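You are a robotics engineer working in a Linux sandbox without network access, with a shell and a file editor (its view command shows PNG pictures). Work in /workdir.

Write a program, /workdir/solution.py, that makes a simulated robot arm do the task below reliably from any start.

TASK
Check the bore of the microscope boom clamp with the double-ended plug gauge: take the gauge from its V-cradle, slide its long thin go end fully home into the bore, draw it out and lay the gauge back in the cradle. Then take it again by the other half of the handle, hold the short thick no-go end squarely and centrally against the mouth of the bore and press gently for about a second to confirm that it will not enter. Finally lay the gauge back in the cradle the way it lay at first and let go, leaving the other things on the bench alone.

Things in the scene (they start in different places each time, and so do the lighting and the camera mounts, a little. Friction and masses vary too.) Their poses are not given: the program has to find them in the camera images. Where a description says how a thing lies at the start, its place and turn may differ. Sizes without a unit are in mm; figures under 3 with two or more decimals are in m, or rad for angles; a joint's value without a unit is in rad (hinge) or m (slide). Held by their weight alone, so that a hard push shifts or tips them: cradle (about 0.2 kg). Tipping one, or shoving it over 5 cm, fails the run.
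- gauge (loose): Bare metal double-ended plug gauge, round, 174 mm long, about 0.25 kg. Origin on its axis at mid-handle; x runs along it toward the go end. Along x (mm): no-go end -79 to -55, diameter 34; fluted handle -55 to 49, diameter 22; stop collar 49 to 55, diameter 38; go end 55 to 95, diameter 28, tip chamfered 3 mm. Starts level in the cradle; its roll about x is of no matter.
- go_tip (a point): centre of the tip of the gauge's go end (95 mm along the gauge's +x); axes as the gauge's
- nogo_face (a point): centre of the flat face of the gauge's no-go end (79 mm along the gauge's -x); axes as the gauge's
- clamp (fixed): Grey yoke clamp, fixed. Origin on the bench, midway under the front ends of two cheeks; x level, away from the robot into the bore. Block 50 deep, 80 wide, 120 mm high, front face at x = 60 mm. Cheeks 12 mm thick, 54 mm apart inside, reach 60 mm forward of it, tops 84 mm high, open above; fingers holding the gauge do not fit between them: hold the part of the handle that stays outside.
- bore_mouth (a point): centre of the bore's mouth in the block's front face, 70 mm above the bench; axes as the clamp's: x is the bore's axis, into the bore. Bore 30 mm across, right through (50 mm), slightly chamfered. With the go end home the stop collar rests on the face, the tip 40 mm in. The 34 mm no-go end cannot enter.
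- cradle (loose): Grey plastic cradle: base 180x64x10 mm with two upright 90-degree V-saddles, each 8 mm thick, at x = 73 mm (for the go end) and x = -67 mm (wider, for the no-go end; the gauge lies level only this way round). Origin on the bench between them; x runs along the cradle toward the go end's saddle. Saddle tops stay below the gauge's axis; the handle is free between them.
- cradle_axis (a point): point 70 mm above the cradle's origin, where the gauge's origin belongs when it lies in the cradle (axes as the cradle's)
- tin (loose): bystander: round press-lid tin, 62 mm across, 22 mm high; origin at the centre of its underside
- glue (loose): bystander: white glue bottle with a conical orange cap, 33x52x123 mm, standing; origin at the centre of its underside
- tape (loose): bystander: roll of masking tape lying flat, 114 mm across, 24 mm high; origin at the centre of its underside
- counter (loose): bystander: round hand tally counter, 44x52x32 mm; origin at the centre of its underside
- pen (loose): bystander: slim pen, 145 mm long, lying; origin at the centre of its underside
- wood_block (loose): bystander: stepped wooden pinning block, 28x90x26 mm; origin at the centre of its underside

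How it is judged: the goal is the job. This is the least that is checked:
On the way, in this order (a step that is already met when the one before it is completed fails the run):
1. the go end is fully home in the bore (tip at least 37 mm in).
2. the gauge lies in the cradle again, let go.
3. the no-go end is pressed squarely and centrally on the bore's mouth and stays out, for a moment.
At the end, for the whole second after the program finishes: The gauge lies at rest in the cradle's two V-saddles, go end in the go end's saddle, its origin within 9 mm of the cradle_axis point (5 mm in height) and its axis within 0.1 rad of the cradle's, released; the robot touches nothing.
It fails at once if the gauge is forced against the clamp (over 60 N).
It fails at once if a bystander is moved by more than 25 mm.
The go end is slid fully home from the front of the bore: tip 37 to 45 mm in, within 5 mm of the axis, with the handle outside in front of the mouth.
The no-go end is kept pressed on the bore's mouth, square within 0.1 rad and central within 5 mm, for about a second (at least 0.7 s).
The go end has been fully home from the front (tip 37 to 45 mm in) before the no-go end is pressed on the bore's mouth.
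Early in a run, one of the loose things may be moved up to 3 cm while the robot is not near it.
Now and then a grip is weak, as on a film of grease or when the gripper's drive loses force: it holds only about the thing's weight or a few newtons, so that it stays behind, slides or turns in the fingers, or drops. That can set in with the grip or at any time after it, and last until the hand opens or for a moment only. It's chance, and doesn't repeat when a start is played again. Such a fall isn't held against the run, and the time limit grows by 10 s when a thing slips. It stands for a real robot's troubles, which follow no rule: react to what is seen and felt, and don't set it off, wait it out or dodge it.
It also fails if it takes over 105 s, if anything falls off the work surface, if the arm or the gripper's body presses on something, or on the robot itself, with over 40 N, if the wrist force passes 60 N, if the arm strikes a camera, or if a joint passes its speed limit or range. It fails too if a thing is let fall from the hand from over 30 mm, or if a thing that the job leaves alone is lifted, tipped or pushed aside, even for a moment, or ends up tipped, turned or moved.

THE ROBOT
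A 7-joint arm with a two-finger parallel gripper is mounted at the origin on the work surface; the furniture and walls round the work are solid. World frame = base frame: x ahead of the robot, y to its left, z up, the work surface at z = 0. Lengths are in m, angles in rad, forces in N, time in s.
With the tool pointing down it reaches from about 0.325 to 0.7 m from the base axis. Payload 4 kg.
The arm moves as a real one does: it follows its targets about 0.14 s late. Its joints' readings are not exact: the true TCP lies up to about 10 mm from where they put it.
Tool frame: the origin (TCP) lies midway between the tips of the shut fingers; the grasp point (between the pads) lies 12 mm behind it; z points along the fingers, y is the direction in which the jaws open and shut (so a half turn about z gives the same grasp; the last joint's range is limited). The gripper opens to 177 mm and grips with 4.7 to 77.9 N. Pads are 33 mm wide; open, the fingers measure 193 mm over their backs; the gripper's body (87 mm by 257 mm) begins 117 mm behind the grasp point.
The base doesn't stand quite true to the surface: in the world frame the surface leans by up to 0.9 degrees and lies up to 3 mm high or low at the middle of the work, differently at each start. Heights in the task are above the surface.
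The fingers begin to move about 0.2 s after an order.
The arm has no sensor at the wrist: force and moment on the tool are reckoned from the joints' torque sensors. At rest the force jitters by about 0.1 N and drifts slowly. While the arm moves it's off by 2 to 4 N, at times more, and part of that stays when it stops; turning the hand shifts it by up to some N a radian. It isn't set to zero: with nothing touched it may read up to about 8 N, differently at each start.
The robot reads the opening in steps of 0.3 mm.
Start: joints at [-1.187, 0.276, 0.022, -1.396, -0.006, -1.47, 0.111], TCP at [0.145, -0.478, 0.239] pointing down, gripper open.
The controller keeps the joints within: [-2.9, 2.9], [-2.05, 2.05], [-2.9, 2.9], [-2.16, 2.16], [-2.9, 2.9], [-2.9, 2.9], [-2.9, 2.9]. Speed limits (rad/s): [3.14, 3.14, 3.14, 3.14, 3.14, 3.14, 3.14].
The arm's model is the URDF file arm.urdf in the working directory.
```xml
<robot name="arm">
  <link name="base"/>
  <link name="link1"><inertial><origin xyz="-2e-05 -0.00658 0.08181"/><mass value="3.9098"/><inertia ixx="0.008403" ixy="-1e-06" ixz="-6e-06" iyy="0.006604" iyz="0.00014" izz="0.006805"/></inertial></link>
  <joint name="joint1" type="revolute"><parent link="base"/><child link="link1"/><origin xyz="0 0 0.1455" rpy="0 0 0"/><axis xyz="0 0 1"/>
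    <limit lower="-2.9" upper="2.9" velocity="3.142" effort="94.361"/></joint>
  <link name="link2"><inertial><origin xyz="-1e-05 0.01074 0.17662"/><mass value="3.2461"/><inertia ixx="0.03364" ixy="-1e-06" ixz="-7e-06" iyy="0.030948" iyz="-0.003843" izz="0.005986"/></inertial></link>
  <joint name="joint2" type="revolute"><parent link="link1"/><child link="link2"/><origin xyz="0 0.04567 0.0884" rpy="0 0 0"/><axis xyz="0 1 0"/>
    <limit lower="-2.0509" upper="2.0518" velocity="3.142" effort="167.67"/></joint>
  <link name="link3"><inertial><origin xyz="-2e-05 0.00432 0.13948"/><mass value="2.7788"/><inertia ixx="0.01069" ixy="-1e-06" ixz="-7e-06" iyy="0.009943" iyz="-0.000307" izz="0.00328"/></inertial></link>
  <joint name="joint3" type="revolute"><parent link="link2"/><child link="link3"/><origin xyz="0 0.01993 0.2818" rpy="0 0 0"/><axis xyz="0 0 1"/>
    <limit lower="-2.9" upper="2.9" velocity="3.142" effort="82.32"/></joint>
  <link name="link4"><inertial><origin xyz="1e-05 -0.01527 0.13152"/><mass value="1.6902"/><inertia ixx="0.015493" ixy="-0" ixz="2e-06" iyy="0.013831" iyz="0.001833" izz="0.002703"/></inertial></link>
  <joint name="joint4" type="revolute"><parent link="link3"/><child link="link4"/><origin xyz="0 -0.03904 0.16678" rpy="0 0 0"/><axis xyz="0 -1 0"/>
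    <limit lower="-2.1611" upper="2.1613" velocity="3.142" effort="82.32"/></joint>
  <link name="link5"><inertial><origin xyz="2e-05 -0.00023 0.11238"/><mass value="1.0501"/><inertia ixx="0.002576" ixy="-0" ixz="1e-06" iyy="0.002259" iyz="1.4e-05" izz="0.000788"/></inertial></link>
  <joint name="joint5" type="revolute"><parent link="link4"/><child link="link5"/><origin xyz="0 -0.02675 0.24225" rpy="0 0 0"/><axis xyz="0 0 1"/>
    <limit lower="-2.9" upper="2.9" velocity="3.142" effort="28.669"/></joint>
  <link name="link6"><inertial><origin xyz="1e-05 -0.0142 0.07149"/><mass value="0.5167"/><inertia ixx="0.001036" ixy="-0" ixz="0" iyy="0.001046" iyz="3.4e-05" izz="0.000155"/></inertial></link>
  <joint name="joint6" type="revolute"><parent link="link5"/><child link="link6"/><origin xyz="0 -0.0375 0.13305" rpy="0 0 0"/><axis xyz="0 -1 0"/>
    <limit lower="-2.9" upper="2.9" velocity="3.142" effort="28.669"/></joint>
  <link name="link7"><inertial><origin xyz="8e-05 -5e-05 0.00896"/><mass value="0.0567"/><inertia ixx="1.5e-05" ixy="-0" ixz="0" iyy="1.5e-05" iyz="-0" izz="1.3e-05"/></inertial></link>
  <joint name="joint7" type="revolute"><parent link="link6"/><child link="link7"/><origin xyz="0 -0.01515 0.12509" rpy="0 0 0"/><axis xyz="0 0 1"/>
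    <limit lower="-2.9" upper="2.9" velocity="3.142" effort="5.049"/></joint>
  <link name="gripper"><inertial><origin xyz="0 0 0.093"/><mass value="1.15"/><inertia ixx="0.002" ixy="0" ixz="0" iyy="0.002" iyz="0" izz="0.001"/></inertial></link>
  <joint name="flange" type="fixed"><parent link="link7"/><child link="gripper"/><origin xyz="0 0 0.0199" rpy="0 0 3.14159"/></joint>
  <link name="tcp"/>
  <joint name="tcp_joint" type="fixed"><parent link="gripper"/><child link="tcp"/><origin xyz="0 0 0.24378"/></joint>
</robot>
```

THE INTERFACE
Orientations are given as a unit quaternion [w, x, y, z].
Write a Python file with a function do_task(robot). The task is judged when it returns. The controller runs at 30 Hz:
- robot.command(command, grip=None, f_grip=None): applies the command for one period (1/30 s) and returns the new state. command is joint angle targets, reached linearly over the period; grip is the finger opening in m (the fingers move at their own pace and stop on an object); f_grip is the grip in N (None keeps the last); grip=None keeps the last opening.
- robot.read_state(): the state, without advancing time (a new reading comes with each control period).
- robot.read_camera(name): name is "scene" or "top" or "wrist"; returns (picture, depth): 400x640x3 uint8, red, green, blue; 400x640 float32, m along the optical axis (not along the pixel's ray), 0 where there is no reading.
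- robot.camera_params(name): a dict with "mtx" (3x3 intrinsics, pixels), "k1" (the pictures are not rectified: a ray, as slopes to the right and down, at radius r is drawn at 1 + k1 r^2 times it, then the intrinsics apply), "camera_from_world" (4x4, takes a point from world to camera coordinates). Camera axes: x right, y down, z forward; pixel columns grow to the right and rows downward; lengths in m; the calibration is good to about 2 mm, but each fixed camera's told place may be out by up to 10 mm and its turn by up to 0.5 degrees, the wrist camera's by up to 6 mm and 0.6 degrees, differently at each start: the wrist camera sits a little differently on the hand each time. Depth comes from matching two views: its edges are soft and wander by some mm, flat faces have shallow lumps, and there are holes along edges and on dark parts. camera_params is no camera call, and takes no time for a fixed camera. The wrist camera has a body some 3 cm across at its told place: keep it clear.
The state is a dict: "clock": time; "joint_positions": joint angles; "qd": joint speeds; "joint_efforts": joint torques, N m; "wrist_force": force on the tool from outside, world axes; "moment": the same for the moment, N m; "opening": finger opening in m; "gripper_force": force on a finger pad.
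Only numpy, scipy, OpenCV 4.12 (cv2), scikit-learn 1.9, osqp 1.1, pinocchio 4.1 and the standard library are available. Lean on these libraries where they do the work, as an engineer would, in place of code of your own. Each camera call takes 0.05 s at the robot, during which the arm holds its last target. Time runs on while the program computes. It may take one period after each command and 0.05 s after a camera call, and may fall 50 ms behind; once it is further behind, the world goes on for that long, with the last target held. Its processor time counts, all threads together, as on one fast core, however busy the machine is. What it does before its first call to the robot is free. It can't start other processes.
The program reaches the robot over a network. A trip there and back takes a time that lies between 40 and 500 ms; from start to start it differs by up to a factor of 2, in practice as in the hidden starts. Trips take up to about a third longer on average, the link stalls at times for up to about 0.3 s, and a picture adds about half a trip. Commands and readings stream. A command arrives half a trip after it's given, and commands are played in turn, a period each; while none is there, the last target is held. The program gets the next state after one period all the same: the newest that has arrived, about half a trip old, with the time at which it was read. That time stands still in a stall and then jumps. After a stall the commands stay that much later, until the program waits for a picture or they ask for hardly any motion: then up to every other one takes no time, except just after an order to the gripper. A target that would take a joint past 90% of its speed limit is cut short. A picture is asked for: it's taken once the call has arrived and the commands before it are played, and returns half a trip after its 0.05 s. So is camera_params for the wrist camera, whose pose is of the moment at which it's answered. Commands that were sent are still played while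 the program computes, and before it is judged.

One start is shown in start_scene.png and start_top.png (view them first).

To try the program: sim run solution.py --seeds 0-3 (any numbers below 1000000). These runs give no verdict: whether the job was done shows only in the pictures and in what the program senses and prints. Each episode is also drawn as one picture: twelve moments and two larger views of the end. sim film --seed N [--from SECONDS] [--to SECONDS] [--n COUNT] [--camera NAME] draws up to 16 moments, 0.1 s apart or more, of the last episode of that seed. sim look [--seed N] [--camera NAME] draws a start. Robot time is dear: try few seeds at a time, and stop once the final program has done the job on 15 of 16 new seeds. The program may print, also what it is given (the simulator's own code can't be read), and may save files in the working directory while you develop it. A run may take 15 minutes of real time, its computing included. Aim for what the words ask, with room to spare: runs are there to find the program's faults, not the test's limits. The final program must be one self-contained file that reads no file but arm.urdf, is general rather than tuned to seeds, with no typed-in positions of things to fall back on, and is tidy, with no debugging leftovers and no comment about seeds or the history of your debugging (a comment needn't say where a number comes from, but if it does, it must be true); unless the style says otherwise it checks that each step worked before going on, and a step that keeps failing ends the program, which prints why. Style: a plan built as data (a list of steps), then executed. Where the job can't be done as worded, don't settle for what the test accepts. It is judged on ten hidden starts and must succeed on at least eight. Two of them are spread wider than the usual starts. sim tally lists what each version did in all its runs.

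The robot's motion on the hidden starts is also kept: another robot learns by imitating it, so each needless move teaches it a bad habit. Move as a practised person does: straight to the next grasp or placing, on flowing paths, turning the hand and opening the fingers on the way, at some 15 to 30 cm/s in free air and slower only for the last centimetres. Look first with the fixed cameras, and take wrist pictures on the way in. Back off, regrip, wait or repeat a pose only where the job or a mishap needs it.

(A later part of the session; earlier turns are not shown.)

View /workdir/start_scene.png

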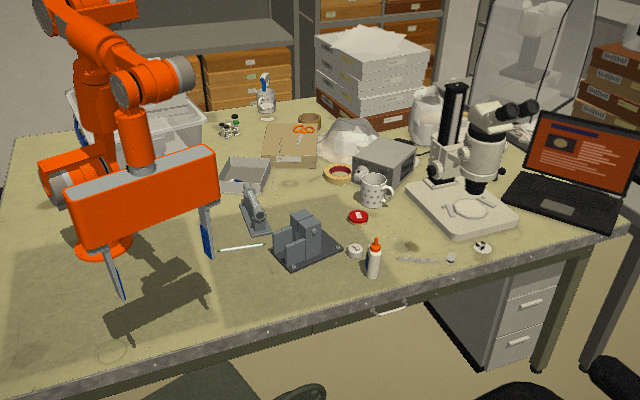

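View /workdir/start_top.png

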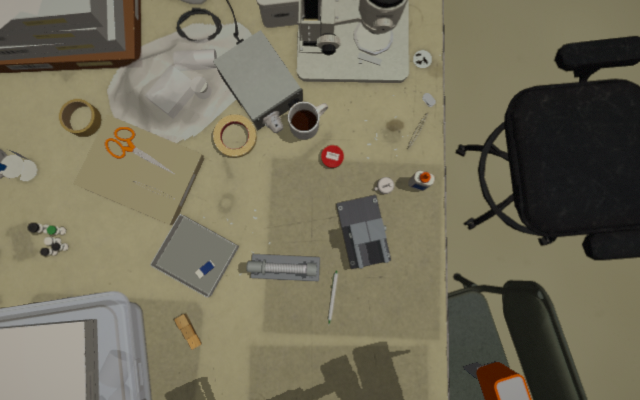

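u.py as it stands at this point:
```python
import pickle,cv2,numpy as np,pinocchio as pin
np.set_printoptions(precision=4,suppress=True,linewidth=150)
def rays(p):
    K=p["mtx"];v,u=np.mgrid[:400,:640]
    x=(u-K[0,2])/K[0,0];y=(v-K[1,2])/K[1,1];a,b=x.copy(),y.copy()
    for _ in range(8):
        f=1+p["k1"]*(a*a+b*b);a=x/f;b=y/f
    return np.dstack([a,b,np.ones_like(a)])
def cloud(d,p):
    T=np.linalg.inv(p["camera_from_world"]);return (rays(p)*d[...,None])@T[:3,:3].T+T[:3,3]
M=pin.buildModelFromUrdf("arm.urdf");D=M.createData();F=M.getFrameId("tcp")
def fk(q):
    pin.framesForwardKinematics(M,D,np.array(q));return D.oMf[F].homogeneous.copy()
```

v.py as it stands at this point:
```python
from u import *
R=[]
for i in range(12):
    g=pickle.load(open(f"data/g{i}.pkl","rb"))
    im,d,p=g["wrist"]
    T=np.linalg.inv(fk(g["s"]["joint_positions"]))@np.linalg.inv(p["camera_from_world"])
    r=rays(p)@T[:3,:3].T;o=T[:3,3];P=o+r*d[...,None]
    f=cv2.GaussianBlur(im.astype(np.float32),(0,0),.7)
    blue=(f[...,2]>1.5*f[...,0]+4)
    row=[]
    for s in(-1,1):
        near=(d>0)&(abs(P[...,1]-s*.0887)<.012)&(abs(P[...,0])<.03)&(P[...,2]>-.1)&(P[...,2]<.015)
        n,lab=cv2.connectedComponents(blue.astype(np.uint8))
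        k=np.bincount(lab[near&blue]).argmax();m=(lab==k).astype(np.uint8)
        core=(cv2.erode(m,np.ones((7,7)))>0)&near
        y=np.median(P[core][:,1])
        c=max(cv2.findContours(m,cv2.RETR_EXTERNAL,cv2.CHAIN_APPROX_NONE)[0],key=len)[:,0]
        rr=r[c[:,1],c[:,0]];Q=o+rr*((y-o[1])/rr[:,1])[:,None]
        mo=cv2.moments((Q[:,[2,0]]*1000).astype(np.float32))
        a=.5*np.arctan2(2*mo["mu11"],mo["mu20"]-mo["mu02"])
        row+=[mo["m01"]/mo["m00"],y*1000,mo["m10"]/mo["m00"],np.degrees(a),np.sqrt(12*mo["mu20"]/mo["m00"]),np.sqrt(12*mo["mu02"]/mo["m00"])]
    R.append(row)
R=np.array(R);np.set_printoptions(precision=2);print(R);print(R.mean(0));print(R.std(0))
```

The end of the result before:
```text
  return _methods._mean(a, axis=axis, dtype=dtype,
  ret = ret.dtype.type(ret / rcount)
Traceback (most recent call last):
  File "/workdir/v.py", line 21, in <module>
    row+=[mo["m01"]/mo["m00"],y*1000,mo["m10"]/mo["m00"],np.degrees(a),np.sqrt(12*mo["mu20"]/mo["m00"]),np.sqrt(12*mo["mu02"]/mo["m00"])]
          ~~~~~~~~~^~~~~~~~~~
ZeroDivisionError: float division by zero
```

```bash
cd /workdir; cat > v2.py <<'E'
from u import *
t=[]
for i in range(12):
    g=pickle.load(open(f"data/g{i}.pkl","rb"))
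    im,d,p=g["wrist"];t.append(np.hstack([im[200:340,70:220,::-1],im[200:340,380:520,::-1]]))
    print(im[265:270,150:155].mean((0,1)),(d[255:275,140:160]==0).mean(),im[320,110])
cv2.imwrite("pics/f.png",cv2.resize(np.vstack([np.hstack(t[i*3:i*3+3]) for i in range(4)]),None,fx=2,fy=2))
E
python v2.py
```

View /workdir/pics/f.png

```text
[ 9.04 20.12 42.88] 0.005 [53 56 53]
[ 9.48 21.56 42.56] 0.02 [58 57 49]
[ 7.96 16.96 35.  ] 0.005 [40 39 39]
[ 9.32 21.08 43.16] 0.0025 [59 59 57]
[15.96 23.12 41.04] 0.0175 [73 26 11]
[ 9.12 18.64 37.28] 0.035 [88 33 12]
[ 7.   16.2  36.24] 0.1175 [39 40 42]
[ 5.76 14.44 30.24] 0.0025 [42 44 43]
[ 7.48 17.76 35.88] 0.0275 [43 40 35]
[29.24 31.48 41.88] 0.01 [45 43 41]
[ 9.24 21.08 41.96] 0.015 [55 54 48]
[ 7.88 18.12 38.8 ] 0.0075 [45 41 41]
```

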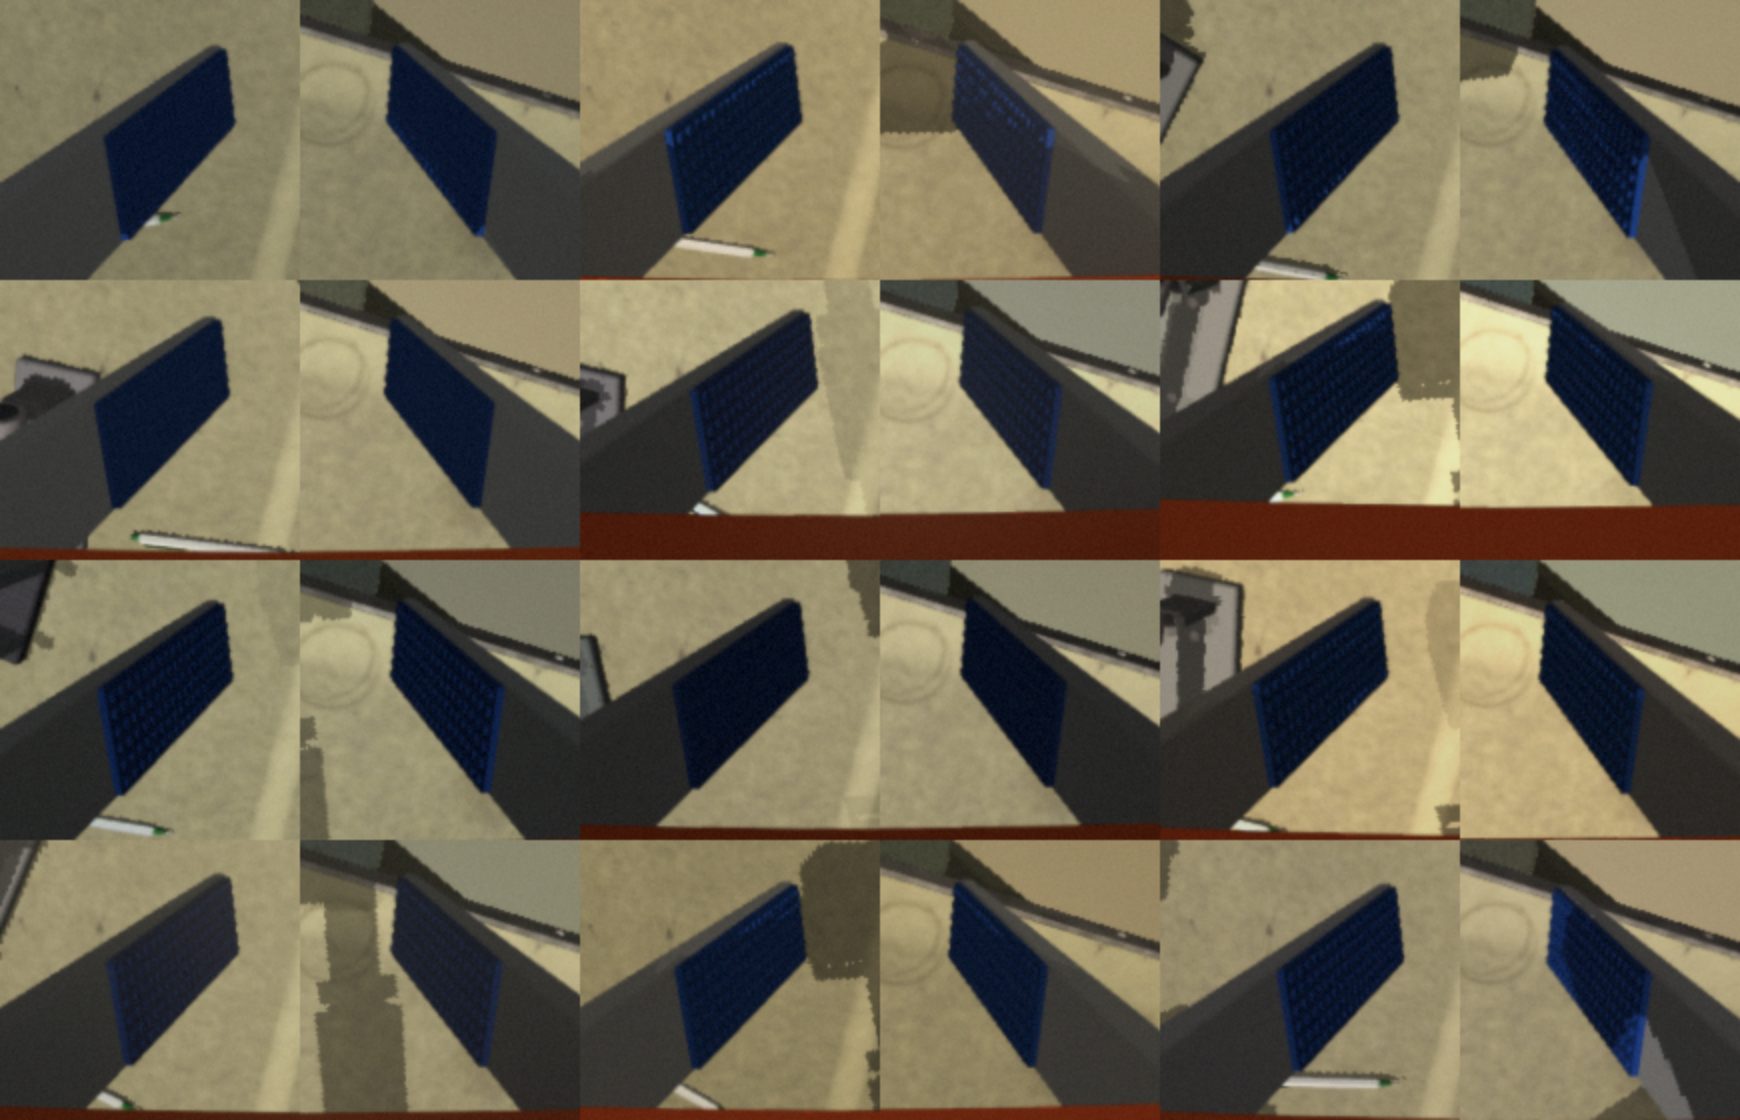

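```bash
cd /workdir; python - <<'E'
s=open("v.py").read()
s=s.replace("    blue=(f[...,2]>1.5*f[...,0]+4)\n","    bl=f[...,2]-.5*(f[...,0]+f[...,1])\n")
s=s.replace("        n,lab=","        pad=near&(P[...,2]>-.06)&(P[...,2]<-.02);bare=(d>0)&(abs(P[...,1]-s*.09)<.012)&(P[...,2]>-.115)&(P[...,2]<-.09)\n        blue=bl>(np.median(bl[pad])+np.median(bl[bare]))/2\n        blue=cv2.morphologyEx(blue.astype(np.uint8),cv2.MORPH_CLOSE,np.ones((3,3)))>0\n        n,lab=")
s=s.replace("[:,0]\n        rr","\n        c=cv2.convexHull(c)[:,0]\n        rr")
open("v.py","w").write(s)
E
python v.py
```

```text
[[ -2.05 -87.73 -45.21   0.29  73.35  30.97  -1.37  89.68 -43.55  -0.2   76.49  31.13]
 [ -1.56 -94.   -42.69  -0.1   74.65  30.89  -0.77  84.41 -42.12  -0.81  78.05  31.27]
 [ -2.76 -88.79 -40.49  -0.43  75.51  30.86  -3.25  89.34 -42.08   0.44  75.28  31.07]
 [  1.33 -89.69 -44.86  -0.03  74.05  30.72   1.73  88.37 -44.13  -0.39  76.11  30.9 ]
 [  1.92 -89.69 -38.04  -0.31  74.83  30.55   3.46  88.35 -38.21   0.15  76.37  30.51]
 [  6.09 -88.25 -39.29  -0.22  75.92  30.23   5.6   89.82 -39.99   0.47  75.87  30.67]
 [  0.9  -87.56 -47.51  -0.19  74.32  30.59   1.84  89.61 -47.43  -0.36  76.02  30.56]
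 [  0.08 -91.39 -42.86  -0.63  74.78  30.67   1.78  86.83 -44.16   0.21  75.11  30.59]
 [  0.32 -91.6  -42.63  -0.49  75.21  30.34   0.07  86.3  -44.4    0.2   75.4   30.75]
 [  1.25 -87.23 -44.01  -0.39  74.76  30.14   1.9   90.99 -43.64   0.73  76.26  30.79]
 [ -2.12 -93.33 -39.72  -0.02  74.29  30.7   -1.19  84.17 -39.54  -0.42  76.4   30.95]
 [ -3.37 -87.67 -38.82  -0.7   76.4   30.77  -3.39  90.29 -40.77   0.23  75.72  31.63]]
[  0.   -89.74 -42.18  -0.27  74.84  30.62   0.53  88.18 -42.5    0.02  76.09  30.9 ]
[2.5  2.23 2.81 0.27 0.8  0.25 2.57 2.17 2.46 0.43 0.73 0.32]
```

```bash
cd /workdir; cat > core.py <<'E'
import cv2
import numpy as np
import pinocchio as pin
from scipy.ndimage import uniform_filter1d
from scipy.optimize import least_squares
from scipy.spatial.transform import Rotation
cv2.setNumThreads(1)
DT=1/30
DOWN=np.diag([1.,-1,-1])
def frame(R=np.eye(3),p=(0,0,0)):
    T=np.eye(4);T[:3,:3]=R;T[:3,3]=p;return T
def apply(T,P): return P@T[:3,:3].T+T[:3,3]
def hand_frame(h): return frame(Rotation.from_euler("ZYX",h[3:]).as_matrix()@DOWN,h[:3])
class Arm:
    def __init__(s,robot):
        s.m=pin.buildModelFromUrdf("arm.urdf");s.d=s.m.createData();s.f=s.m.getFrameId("tcp")
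        s.robot=robot;s.state=robot.read_state();s.q=np.array(s.state["joint_positions"])
        T=s.fk(s.q);s.h=np.r_[T[:3,3],Rotation.from_matrix(T[:3,:3]@DOWN).as_euler("ZYX")]
    def fk(s,q):
        pin.framesForwardKinematics(s.m,s.d,q);return s.d.oMf[s.f].homogeneous.copy()
    def ik(s,h,q):
        G=hand_frame(h);q=q.copy();free=[0,1,3,4,5,6]
        for _ in range(20):
            T=s.fk(q);e=np.r_[G[:3,3]-T[:3,3],pin.log3(G[:3,:3]@T[:3,:3].T)]
            if np.linalg.norm(e)<1e-5:break
            J=pin.computeFrameJacobian(s.m,s.d,q,s.f,pin.LOCAL_WORLD_ALIGNED)[:,free]
            q[free]+=np.linalg.solve(J.T@J+1e-6*np.eye(6),J.T@e)
        return q
    def send(s,h,grip=None,f=None):
        s.q=s.ik(h,s.q);s.h=np.array(h);s.state=s.robot.command(s.q,grip,f)
    def line(s,h,v=.25,grip=None):
        a=s.h.copy();L=np.linalg.norm((h-a)*[1,1,1,.15,.15,.15]);n=int(max(.4,1.6*L/v)*30)
        for t in np.arange(1,n+1)/n: s.send(a+(h-a)*t*t*(3-2*t),grip)
    def hold(s,t,grip=None,f=None):
        for _ in range(round(t*30)): s.send(s.h,grip,f)
def rays(p):
    K=p["mtx"];v,u=np.mgrid[:400,:640].astype(np.float32)
    x=(u-K[0,2])/K[0,0];y=(v-K[1,2])/K[1,1];a,b=x,y
    for _ in range(4):
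        f=1+p["k1"]*(a*a+b*b);a=x/f;b=y/f
    return np.dstack([a,b,np.ones_like(a)])
def bench(P):
    P=P[abs(P[:,2])<.04][::7];A=np.c_[P[:,:2],np.ones(len(P))]
    r=P[:,2]-np.percentile(P[:,2],35)
    for tol in(.015,.008,.005,.004):
        k=abs(r)<tol;c=np.linalg.lstsq(A[k],P[k,2],rcond=None)[0];r=P[:,2]-A@c
    return c
CELL=.003
def search(P,hts,lo,hi,layers):
    n=np.ceil((np.array(hi)-lo)/CELL).astype(int);ij=((P[:,:2]-lo)/CELL).astype(int)
    ok=(P[:,:2]>lo).all(1)&(ij<n).all(1)
    H=np.full(n,-1,np.float32);np.maximum.at(H,tuple(ij[ok].T),hts[ok].astype(np.float32))
    H=np.where(H<-.5,cv2.medianBlur(H,3),H)
    best=(-9,)
    g=np.arange(-42,43)*CELL;X,Y=np.meshgrid(g,g,indexing="ij")
    for yaw in np.radians(np.arange(0,360,10)):
        x=X*np.cos(yaw)+Y*np.sin(yaw);y=-X*np.sin(yaw)+Y*np.cos(yaw);S=0
        for (a,b),shape in layers:
            d=shape(x,y);i=d<0;o=(d>.004)&(d<.018);k=(i/i.sum()-o/o.sum()).astype(np.float32)
            S=S+cv2.filter2D(((H>a)&(H<b)).astype(np.float32),-1,k,borderType=cv2.BORDER_CONSTANT)/len(layers)
        ij=np.unravel_index(S.argmax(),S.shape)
        if S[ij]>best[0]:best=(S[ij],lo+(np.array(ij)+.5)*CELL,yaw)
    return best
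def rect(x,y,x0,x1,y0,y1): return np.maximum(np.maximum(x0-x,x-x1),np.maximum(y0-y,y-y1))
SEC=[(-.079,-.055,.017),(-.055,.049,.011),(.049,.055,.019),(.055,.095,.014)]
GL=[((.055,.1),lambda x,y:np.min([rect(x,y,a,b,-r,r) for a,b,r in SEC],0))]
CL=[((.104,.135),lambda x,y:rect(x,y,.06,.11,-.04,.04)),((.06,.135),lambda x,y:np.minimum(rect(x,y,.06,.11,-.04,.04),rect(x,abs(y),0,.06,.027,.039)))]
def top_look(im,d,p):
    P=apply(np.linalg.inv(p["camera_from_world"]),(rays(p)*d[...,None])[d>0])
    lo,hi=np.array([.2,-.5]),np.array([.8,.3]);P=P[(P[:,:2]>lo).all(1)&(P[:,:2]<hi).all(1)]
    c=bench(P);h=P[:,2]-P[:,:2]@c[:2]-c[2]
    return search(P,h,lo,hi,GL),search(P,h,lo,hi,CL),c
E
cat > rec.py <<'E'


import pickle as _pk, os as _os, time as _time, traceback as _tb
_task = do_task
class _Rec:
    def __init__(s, r): s.r=r; s.log=[]; s.pics=[]; s.par={}
    def command(s, c, grip=None, f_grip=None):
        st=s.r.command(c, grip, f_grip); s.log.append((np.array(c),grip,f_grip,st)); return st
    def read_state(s): return s.r.read_state()
    def camera_params(s, n):
        p=s.r.camera_params(n); s.par.setdefault(n,(p,s.r.read_state())); return p
    def read_camera(s, n):
        im,d=s.r.read_camera(n); s.pics.append(dict(name=n,im=im,d=d,st=s.r.read_state(),i=len(s.log))); return im,d
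def do_task(robot):
    r=_Rec(robot)
    try: _task(r)
    except Exception: print(_tb.format_exc())
    k=len([f for f in _os.listdir("data") if f.startswith("r")])
    _pk.dump(dict(log=r.log,pics=r.pics,par=r.par),open(f"data/r{k}.pkl","wb")); print("saved",k)
E
cat > v.py <<'E'
from core import *
import pickle,time
for i in range(12):
    g=pickle.load(open(f"data/g{i}.pkl","rb"));t=time.process_time()
    a,b,c=top_look(*g["top"]);print(i,*[(round(float(o[0]),2),o[1].round(3),round(np.degrees(o[2]))) for o in(a,b)],c.round(3),round(time.process_time()-t,2))
E
python v.py
```

```text
0 (0.85, array([ 0.58, -0.31]), 90) (0.89, array([ 0.51, -0.03]), 350) [-0.002  0.01   0.001] 0.57
1 (0.85, array([ 0.592, -0.192]), 80) (0.92, array([0.57 , 0.114]), 0) [-0.013  0.007  0.002] 0.55
2 (0.83, array([ 0.532, -0.219]), 70) (0.94, array([ 0.498, -0.024]), 10) [0.005 0.015 0.009] 0.55
3 (0.77, array([ 0.442, -0.202]), 100) (0.91, array([ 0.504, -0.01 ]), 10) [ 0.012 -0.    -0.006] 0.55
4 (0.89, array([ 0.475, -0.174]), 90) (0.93, array([0.528, 0.032]), 350) [-0.013  0.001 -0.   ] 0.55
5 (0.83, array([ 0.475, -0.276]), 90) (0.93, array([0.534, 0.012]), 0) [-0.001  0.012 -0.001] 0.55
6 (0.81, array([ 0.556, -0.132]), 80) (0.91, array([ 0.46 , -0.322]), 350) [-0.009 -0.001  0.011] 0.55
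7 (0.9, array([ 0.49 , -0.192]), 110) (0.94, array([0.552, 0.038]), 0) [ 0.014  0.014 -0.004] 0.55
8 (0.77, array([ 0.456, -0.252]), 90) (0.91, array([ 0.54 , -0.042]), 0) [-0.004 -0.     0.006] 0.55
9 (0.79, array([ 0.528, -0.279]), 70) (0.93, array([0.528, 0.017]), 10) [-0.008 -0.004  0.001] 0.56
10 (0.8, array([ 0.594, -0.192]), 100) (0.91, array([ 0.54 , -0.013]), 10) [-0.011  0.014  0.01 ] 0.55
11 (0.9, array([ 0.556, -0.33 ]), 90) (0.89, array([ 0.436, -0.096]), 10) [ 0.002 -0.004 -0.005] 0.55
```

```bash
cd /workdir; cat > e1.py <<'E'
def do_task(robot):
    pw=robot.camera_params("wrist");a=Arm(robot)
    robot.read_camera("wrist")
    g,c,b=top_look(*robot.read_camera("top"),robot.camera_params("top"))
    def at(o,x,z): return np.array([*(o[1]+x*np.array([np.cos(o[2]),np.sin(o[2])])),z,(o[2]+np.pi)%(2*np.pi)-np.pi,0,0])
    a.line(at(g,-.03,.17),grip=.075);robot.read_camera("wrist")
    a.line(at(g,-.03,.12));robot.read_camera("wrist");a.hold(.5);robot.read_camera("wrist")
    a.line(at(g,-.03,.17))
    a.line(at(c,-.085,.15),grip=.022);robot.read_camera("wrist")
    a.line(at(c,-.085,.058));robot.read_camera("wrist");a.hold(.5);robot.read_camera("wrist")
    a.line(at(c,-.05,.058));a.hold(.5);robot.read_camera("wrist")
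E
cat core.py e1.py rec.py > dev.py; sim run dev.py --seeds 0-1
cat > v.py <<'E'
from u import *
import sys
r=pickle.load(open(f"data/r{sys.argv[1]}.pkl","rb"))
t=[]
for k in map(int,sys.argv[2:]):
    p=r["pics"][k];d=p["d"];z=cv2.applyColorMap(np.clip((d-.15)/.25*255,0,255).astype(np.uint8),cv2.COLORMAP_TURBO);z[d==0]=0
    t.append(cv2.resize(np.vstack([p["im"][:340,170:470,::-1],z[:340,170:470]]),None,fx=2,fy=2,interpolation=cv2.INTER_CUBIC))
cv2.imwrite("pics/w.png",np.hstack(t))
E
python v.py 0 3 5 7
```

View /workdir/pics/w.png

```text
seed 0: ran (13.8 s, 0.33 s of it while the program computed)
  peaks (forces smoothed over 0.04 s; joint_speed as a share of its limit): {'wrist_N': 1.61, 'joint_speed': 0.39}
  printed:
    saved 0
seed 1: ran (14.1 s, 0.33 s of it while the program computed)
  peaks (forces smoothed over 0.04 s; joint_speed as a share of its limit): {'wrist_N': 1.9, 'joint_speed': 0.38}
  printed:
    saved 1
seed 0 drawn, picture: /workdir/pics/film_14_0.png
seed 1 drawn, picture: /workdir/pics/film_14_1.png
2 run
```

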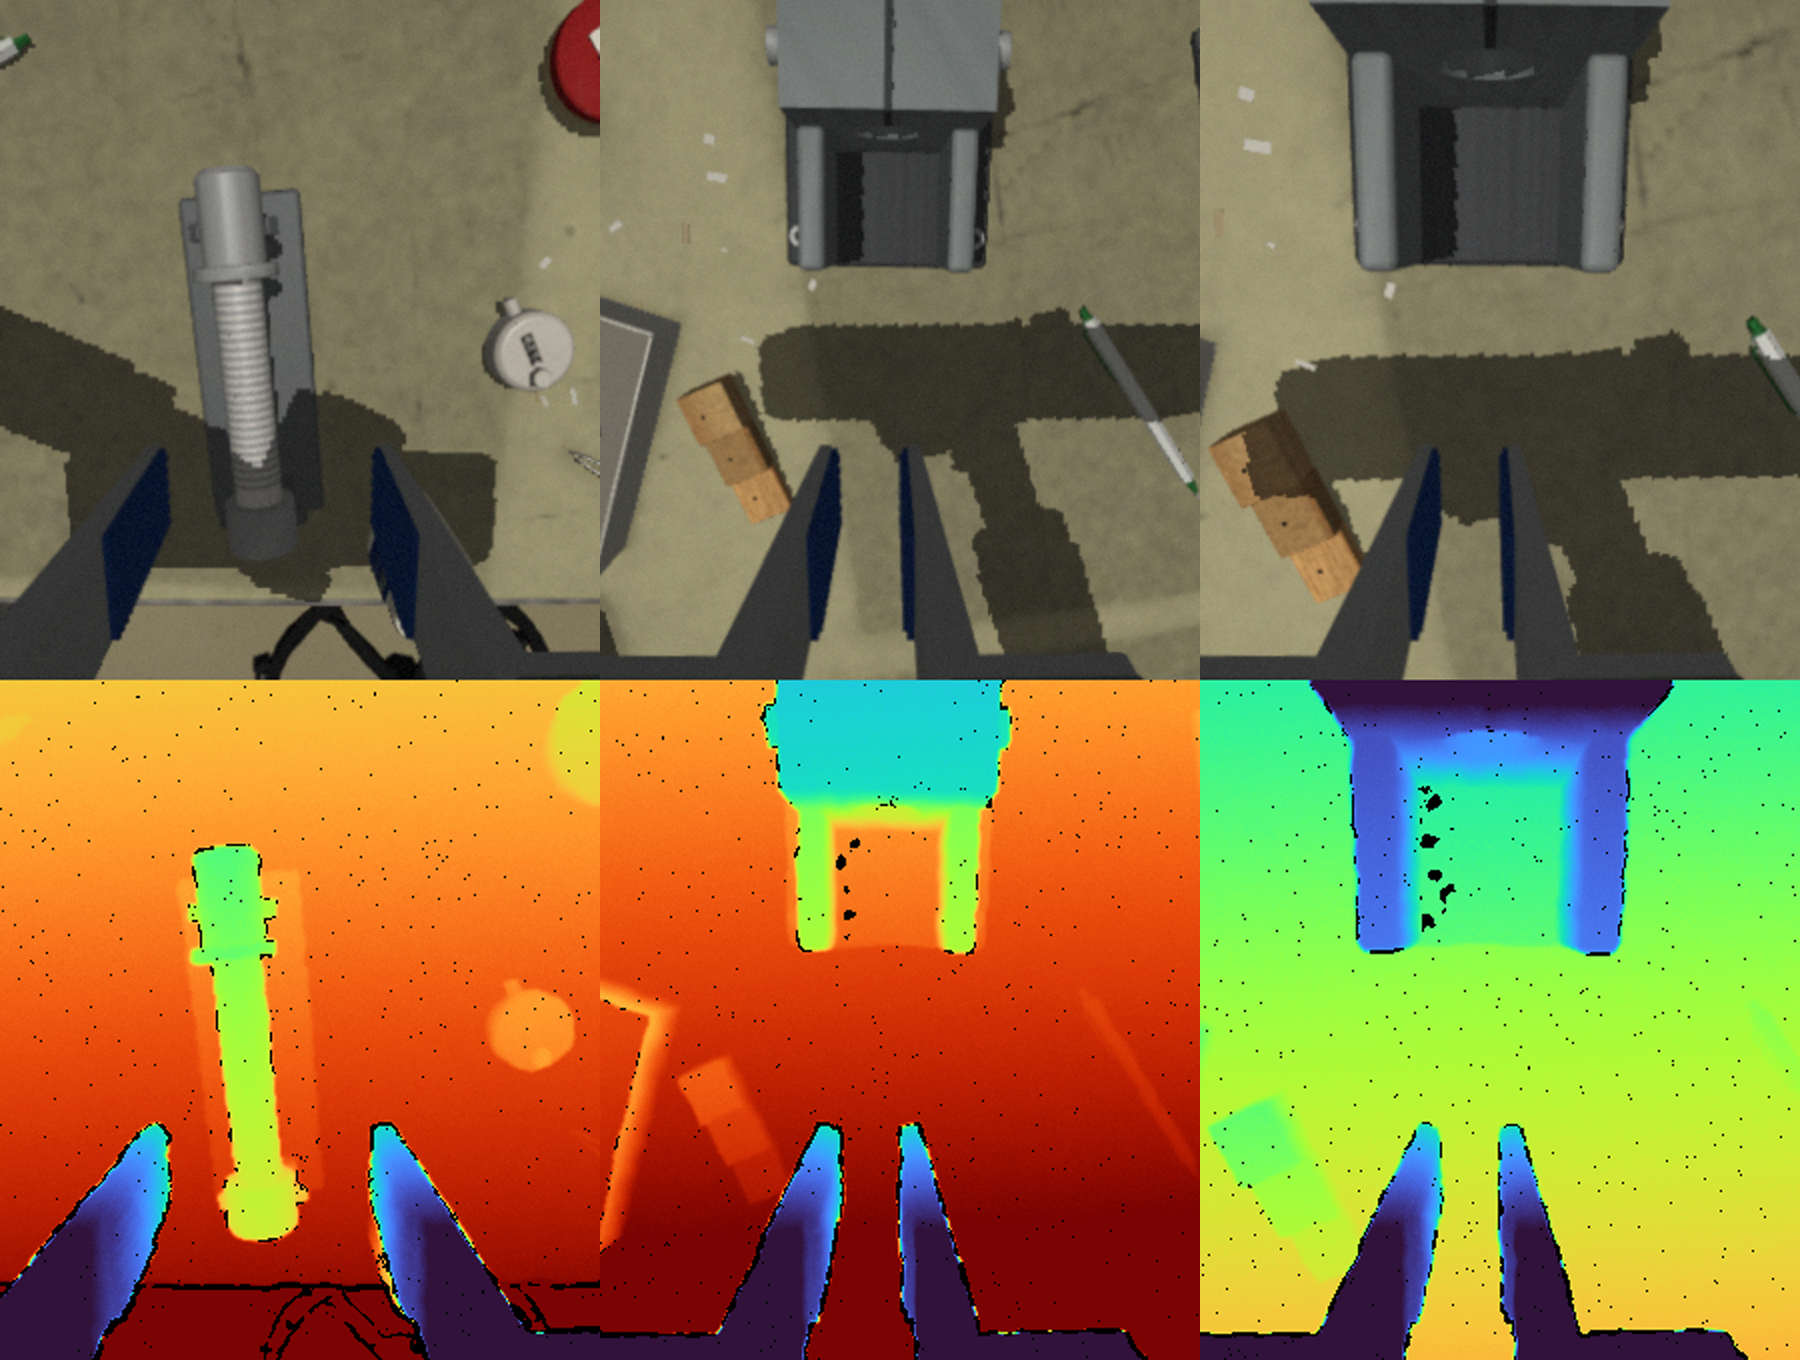

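```bash
cd /workdir; cat >> core.py <<'E'
def box(P,lo,hi):
    d=np.maximum(np.subtract(lo,P),P-hi);return np.linalg.norm(np.maximum(d,0),axis=1)+np.minimum(d.max(1),0)
def gauge_sd(P):
    Q=np.c_[P[:,0],np.hypot(P[:,1],P[:,2])]
    return np.min([box(Q,(a,-r),(b,r)) for a,b,r in [(-.079,-.055,.017),(-.07,.09,.011),(.049,.055,.019),(.05,.095,.014)]],0)
def clamp_sd(P):
    Q=np.c_[P[:,0],abs(P[:,1]),P[:,2]]
    blk=np.maximum(box(Q,(.06,-.04,0),(.11,.04,.12)),.015-np.hypot(P[:,1],P[:,2]-.07))
    return np.minimum(blk,box(Q,(0,.027,0),(.08,.039,.084)))
def nudge(T,x): return T@frame(pin.exp3(np.array(x[3:])),x[:3])
def fit(sd,T,P,free,gates=(.012,.004),n=1500):
    for g in gates:
        L=apply(np.linalg.inv(T),P);L=L[abs(sd(L))<g];L=L[::max(1,len(L)//n)]
        def full(v):
            x=np.zeros(6);x[free]=v;return nudge(np.eye(4),x)
        s=least_squares(lambda v:sd(apply(np.linalg.inv(full(v)),L)),np.zeros(len(free)),loss="cauchy",f_scale=g/5,x_scale=np.array([1,1,1,15,15,15])[free]*.003,max_nfev=15,ftol=1e-4,gtol=None)
        T=T@full(s.x)
    return T,s
E
cat > v.py <<'E'
from core import *
import u,pickle,time
def project(p,C,P):
    Q=apply(np.linalg.inv(C),P);a=Q[:,:2]/Q[:,2:];a=a*(1+p["k1"]*(a*a).sum(1))[:,None];return a*p["mtx"][0,0]+p["mtx"][:2,2]
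def desc(T): return np.r_[T[:3,3]*1000,np.degrees(Rotation.from_matrix(T[:3,:3]).as_euler("ZYX"))].round(2)
tiles=[]
for k in(0,1):
    r=pickle.load(open(f"data/r{k}.pkl","rb"));p,s=r["par"]["wrist"]
    mount=np.linalg.inv(p["camera_from_world"]@u.fk(s["joint_positions"]));ry=rays(p)
    g,c,_=top_look(r["pics"][1]["im"],r["pics"][1]["d"],r["par"]["top"][0])
    G=frame(pin.exp3(np.array([0,0,g[2]])),[*g[1],.07]);K=frame(pin.exp3(np.array([0,0,c[2]])),[*c[1],0])
    row=[]
    for i,pic in enumerate(r["pics"]):
        if i<2:continue
        H=u.fk(pic["st"]["joint_positions"]);C=H@mount;d=pic["d"];P=apply(C,(ry*d[...,None])[d>0])
        o=G if i<5 else K
        b=bench(P[np.linalg.norm(P[:,:2]-o[:2,3],axis=1)<.16]);h=P[:,2]-P[:,:2]@b[:2]-b[2];t=time.process_time()
        if i<5:
            G,s=fit(gauge_sd,G,P[(h>.068)&(h<.1)],[0,1,2,4,5],(.025,.01,.004));o=G
            E=np.array([[x,sg*rr,0] for a,b_,rr in SEC for x in np.linspace(a,b_,8) for sg in(-1,1)]+[[.095,0,z] for z in(0,.011)])
        else:
            K,s=fit(clamp_sd,K,P[(h>.03)],[0,1,2,3,4,5],(.025,.01,.004));o=K
            E=np.array([[x,y,.084] for x in np.linspace(0,.06,8) for y in(-.039,-.027,.027,.039)]+[[.06,y,.12] for y in np.linspace(-.04,.04,11)]+[[.06,.015*np.cos(a),.07+.015*np.sin(a)] for a in np.arange(12)*np.pi/6])
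        print(k,i,desc(o),"h",round(1000*(o[2,3]-o[:2,3]@b[:2]-b[2]),2),np.degrees(b[:2]).round(2),"res",np.median(abs(s.fun)).round(5),round(time.process_time()-t,3),"lag",((u.fk(r["log"][pic["i"]-1][0])-H)[:3,3]*1000).round(1))
        if i in(4,5,7):
            im=cv2.resize(np.clip(pic["im"][:320,240:400,::-1]*1.5,0,255).astype(np.uint8),None,fx=4,fy=4,interpolation=cv2.INTER_CUBIC)
            for q in project(p,C,apply(o,E)): cv2.circle(im,tuple(np.round((q-[240,0]+.5)*4-.5).astype(int)),1,(0,0,255),-1)
            row.append(im)
    cv2.imwrite(f"pics/o{k}.png",np.hstack(row))
for c,_,_,s in r["log"][::6]: print(s["clock"],(u.fk(c)[:3,3]*1000).round(1),((u.fk(c)-u.fk(s["joint_positions"]))[:3,3]*1000).round(1),s["wrist_force"].round(1),s["moment"].round(2),round(s["opening"],4))
E
python v.py
```

View /workdir/pics/o1.png

```text
0 2 [ 571.55 -318.62   76.04   95.5     0.02    0.  ] h 69.48 [-0.59 -0.24] res 0.00048 0.316 lag [ 0.1 -0.8 -0.1]
0 3 [ 570.77 -317.67   66.3    95.03    0.06    0.  ] h 69.6 [-0.59 -0.18] res 0.00046 0.223 lag [-0.4 -1.  -4.5]
0 4 [ 571.17 -318.12   76.36   95.02    0.1     0.  ] h 69.56 [-0.56 -0.21] res 0.00044 0.239 lag [-0.2 -0.2 -0.1]
0 5 [498.49 -37.75   7.23 -10.77  -0.18   0.64] h -0.51 [0.15 0.58] res 0.00047 0.367 lag [-1.1  1.6 -1.3]
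0 6 [499.39 -38.93  -2.9  -10.42  -0.     0.65] h -0.36 [0.13 0.59] res 0.00032 0.416 lag [ 0.1 -0.6 -5.6]
0 7 [499.91 -38.95   7.84 -10.55  -0.11   0.7 ] h -0.45 [0.15 0.58] res 0.00032 0.237 lag [-0.   0.1 -0. ]
0 8 [500.13 -39.25   7.91 -10.46  -0.18   0.63] h -0.5 [0.16 0.55] res 0.00042 0.246 lag [ 0.   0.1 -0. ]
1 2 [ 589.42 -213.74   72.37   80.52    0.82    0.  ] h 69.96 [-0.82 -0.73] res 0.00049 0.363 lag [ 0.2 -1.  -0.1]
1 3 [ 588.13 -213.86   61.97   80.14    0.82   -0.  ] h 70.0 [-0.82 -0.73] res 0.00042 0.206 lag [ 0.5  0.4 -3.7]
1 4 [ 588.59 -213.5    72.86   80.19    0.84   -0.  ] h 70.0 [-0.83 -0.73] res 0.00042 0.222 lag [-0.1 -0.1 -0. ]
1 5 [574.02 101.68   2.08  -2.36   0.47  -0.36] h -1.14 [-2.05  0.66] res 0.00045 0.369 lag [-0.8 -0.7 -1. ]
1 6 [575.3  101.03  -8.49  -1.75   0.44  -0.25] h -0.78 [-1.52  0.34] res 0.00037 0.412 lag [ 1.2 -1.  -5.5]
1 7 [575.43 101.2    2.97  -1.84   0.52  -0.34] h -0.67 [-1.43  0.26] res 0.00036 0.274 lag [-0.   0.1 -0. ]
1 8 [575.64 100.9    3.07  -1.76   0.36  -0.32] h -0.25 [-0.8  -0.11] res 0.00039 0.286 lag [-0.1  0.3 -0. ]
0.9417 [ 145.8 -477.5  234.8] [ 0.2  0.1 -0. ] [-0.2 -2.4 -1.8] [ 0.04  0.02 -0.01] 0.1774
1.1417 [ 149.7 -475.2  234.3] [ 4.1  2.4 -0.6] [-0.3 -2.8 -1.7] [ 0.03  0.02 -0.01] 0.1774
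1.3417 [ 159.  -469.7  232.9] [11.9  6.6 -1. ] [ 0.  -4.2 -0.8] [-0.08  0.03  0.02] 0.1651
1.5417 [ 173.1 -461.4  230.8] [18.1 10.4 -0.9] [ 1.3 -3.  -1.6] [-0.   -0.01  0.12] 0.126
1.7417 [ 191.5 -450.6  228.1] [23.6 13.9 -2.8] [-0.4 -3.7 -1.6] [-0.    0.03 -0.04] 0.0862
1.9417 [ 213.6 -437.7  224.9] [28.6 16.9 -4. ] [ 0.8 -2.3 -0.9] [-0.03  0.01  0.03] 0.0751
2.1417 [ 238.7 -423.   221.2] [32.9 19.4 -4.7] [-0.4 -2.4 -2.4] [ 0.09  0.08 -0.08] 0.0751
2.3417 [ 266.2 -406.8  217.1] [36.5 21.6 -5.3] [ 1.3 -1.3 -2.2] [0.09 0.04 0.07] 0.0751
2.5417 [ 295.7 -389.5  212.8] [39.3 23.2 -6.1] [ 1.1 -1.5 -1.6] [0.03 0.03 0.02] 0.0751
2.7417 [ 326.5 -371.4  208.2] [41.3 24.5 -8.3] [ 1.3 -2.1 -2.2] [ 0.05  0.08 -0.03] 0.0751
2.9417 [ 358.1 -352.9  203.6] [43.4 24.3 -7.8] [ 0.3 -0.  -1.7] [0.07 0.08 0.03] 0.0751
3.1417 [ 389.7 -334.4  198.9] [45.  23.6 -6.8] [ 1.2  0.9 -1.9] [0.08 0.08 0.12] 0.0751
3.3417 [ 421.  -316.   194.3] [44.8 23.5 -6.8] [ 0.5  0.1 -2.3] [0.03 0.13 0.02] 0.0751
3.5417 [ 451.2 -298.3  189.9] [43.7 22.9 -6.7] [ 0.3  0.3 -2.9] [0.03 0.17 0.03] 0.0751
3.7417 [ 479.8 -281.5  185.7] [41.3 22.1 -6.4] [ 0.1  1.1 -2. ] [0.03 0.13 0.08] 0.0751
3.9417 [ 506.2 -266.   181.8] [37.7 20.9 -6.1] [-0.1  0.7 -1.2] [0.03 0.04 0.05] 0.0751
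4.1417 [ 529.9 -252.1  178.3] [34.1 18.7 -5.6] [-0.9  2.5 -1.9] [0.03 0.11 0.19] 0.0751
4.3417 [ 550.2 -240.2  175.3] [29.7 16.1 -4.9] [-2.1  1.9 -3. ] [-0.05  0.2   0.23] 0.0751
4.5417 [ 566.5 -230.7  172.9] [24.5 13.  -4.2] [-1.2  1.5 -2.2] [-0.03  0.11  0.15] 0.0751
4.7417 [ 578.3 -223.7  171.2] [18.5  9.4 -3.3] [-0.8  1.6 -1.7] [-0.01  0.08  0.14] 0.0751
4.9417 [ 585.  -219.8  170.2] [11.5  5.3 -2.3] [-0.5  0.8 -1.5] [-0.03  0.06  0.07] 0.0751
5.4 [ 586.3 -219.   166.3] [-0.1 -0.8 -3.7] [-1.8  1.5 -0.8] [0.06 0.06 0.18] 0.0751
5.6 [ 586.3 -219.   133. ] [  0.   -0.2 -36.6] [-3.2  1.8 -0.1] [0.02 0.12 0.28] 0.0751
6.0667 [ 586.3 -219.   120. ] [ 0.4  0.9 -1.9] [-0.6  1.4 -1.7] [0.   0.05 0.09] 0.0751
6.2667 [ 586.3 -219.   120. ] [ 0.2  1.  -0.6] [-2.9  1.8 -1.8] [-0.01  0.12  0.27] 0.0751
6.4667 [ 586.3 -219.   120. ] [ 0.1  0.4 -0.2] [-2.7  1.7 -2. ] [-0.02  0.13  0.25] 0.0751
6.925 [ 586.3 -219.   138.8] [-0.1 -0.1 18.8] [-1.5  1.9 -1.6] [-0.01  0.08  0.17] 0.0751
7.125 [ 586.3 -219.   169. ] [ 2.1 -0.7 43.4] [-2.5  0.3 -2.9] [-0.03  0.13  0.15] 0.0751
7.325 [ 585.1 -215.   169.8] [-0.6  4.  14.5] [-1.9  1.2 -0.8] [-0.03  0.08  0.18] 0.0751
7.525 [ 580.9 -200.6  168.9] [-4.6 16.6  1.9] [-2.8  0.9 -1.7] [-0.02  0.13  0.22] 0.0736
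7.725 [ 574.1 -177.6  167.5] [-9.4 29.2 -2.2] [-0.6  0.3 -1. ] [-0.03  0.07  0.06] 0.0386
7.925 [ 565.3 -147.8  165.7] [-12.5  38.9  -3. ] [-1.7  0.2 -1.8] [-0.07  0.11  0.13] 0.0222
8.125 [ 555.1 -113.1  163.6] [-14.9  46.2  -3.6] [-0.2  1.1 -1.9] [-0.04  0.08  0.08] 0.0219
8.325 [544.  -75.4 161.4] [-16.4  50.8  -4.1] [ 0.   1.3 -1.3] [0.02 0.05 0.08] 0.0219
8.525 [532.6 -36.6 159. ] [-17.2  52.8  -4.4] [ 0.1  1.5 -2.4] [-0.02  0.13  0.1 ] 0.0219
8.725 [521.5   1.4 156.7] [-17.1  52.2  -4.5] [ 0.4  1.1 -2.9] [-0.03  0.18  0.06] 0.0219
8.925 [511.1  36.7 154.6] [-16.3  48.9  -4.3] [ 1.5  0.6 -2.2] [0.01 0.1  0.01] 0.0219
9.125 [502.   67.5 152.8] [-14.5  41.4  -4.1] [ 0.2  0.6 -1.1] [ 0.08  0.03 -0.02] 0.0219
9.325 [494.9  91.8 151.3] [-11.9  33.4  -3.6] [ 0.6  0.7 -1.3] [0.05 0.05 0.05] 0.0219
9.525 [490.2 107.8 150.3] [-8.6 22.7 -3. ] [ 0.5  1.  -2. ] [0.08 0.1  0.07] 0.0219
9.725 [488.5 113.5 150. ] [-4.4  9.2 -2.1] [ 0.8 -0.2 -1.1] [ 0.05  0.02 -0.02] 0.0219
10.1833 [488.5 113.5 123.7] [ -0.2  -0.7 -26.7] [ 2.1 -0.8 -1.4] [ 0.03  0.04 -0.02] 0.0219
10.3833 [488.5 113.5  77.2] [ -0.5  -0.7 -59.7] [ 0.3  0.5 -0.1] [0.05 0.02 0.04] 0.0219
10.8417 [488.5 113.5  58. ] [ 0.9 -0.9 -4. ] [ 2.1  0.5 -2.1] [0.06 0.02 0.1 ] 0.0219
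11.0417 [488.5 113.5  58. ] [ 0.1 -0.7 -1. ] [ 1.8  0.4 -2.3] [0.07 0.09 0.1 ] 0.0219
11.2417 [488.5 113.5  58. ] [ 0.  -0.3 -0.3] [ 1.2 -0.5 -2.2] [ 0.04  0.09 -0.  ] 0.0219
11.7083 [497.6 113.5  58. ] [ 9.1  0.1 -0. ] [ 1.8 -0.8 -2. ] [ 0.03  0.07 -0.01] 0.0219
11.9083 [520.9 113.5  58. ] [29.3  0.4  1.3] [ 0.6 -0.2 -2.5] [0.05 0.18 0.02] 0.0219
12.1083 [523.5 113.5  58. ] [10.5  0.2  0.9] [ 1.  -0.3 -2.6] [0.06 0.11 0.01] 0.0219
12.3083 [523.5 113.5  58. ] [0.2 2.  0.5] [ 1.1 -1.3 -0.6] [-0.09 -0.06 -0.  ] 0.0219
```

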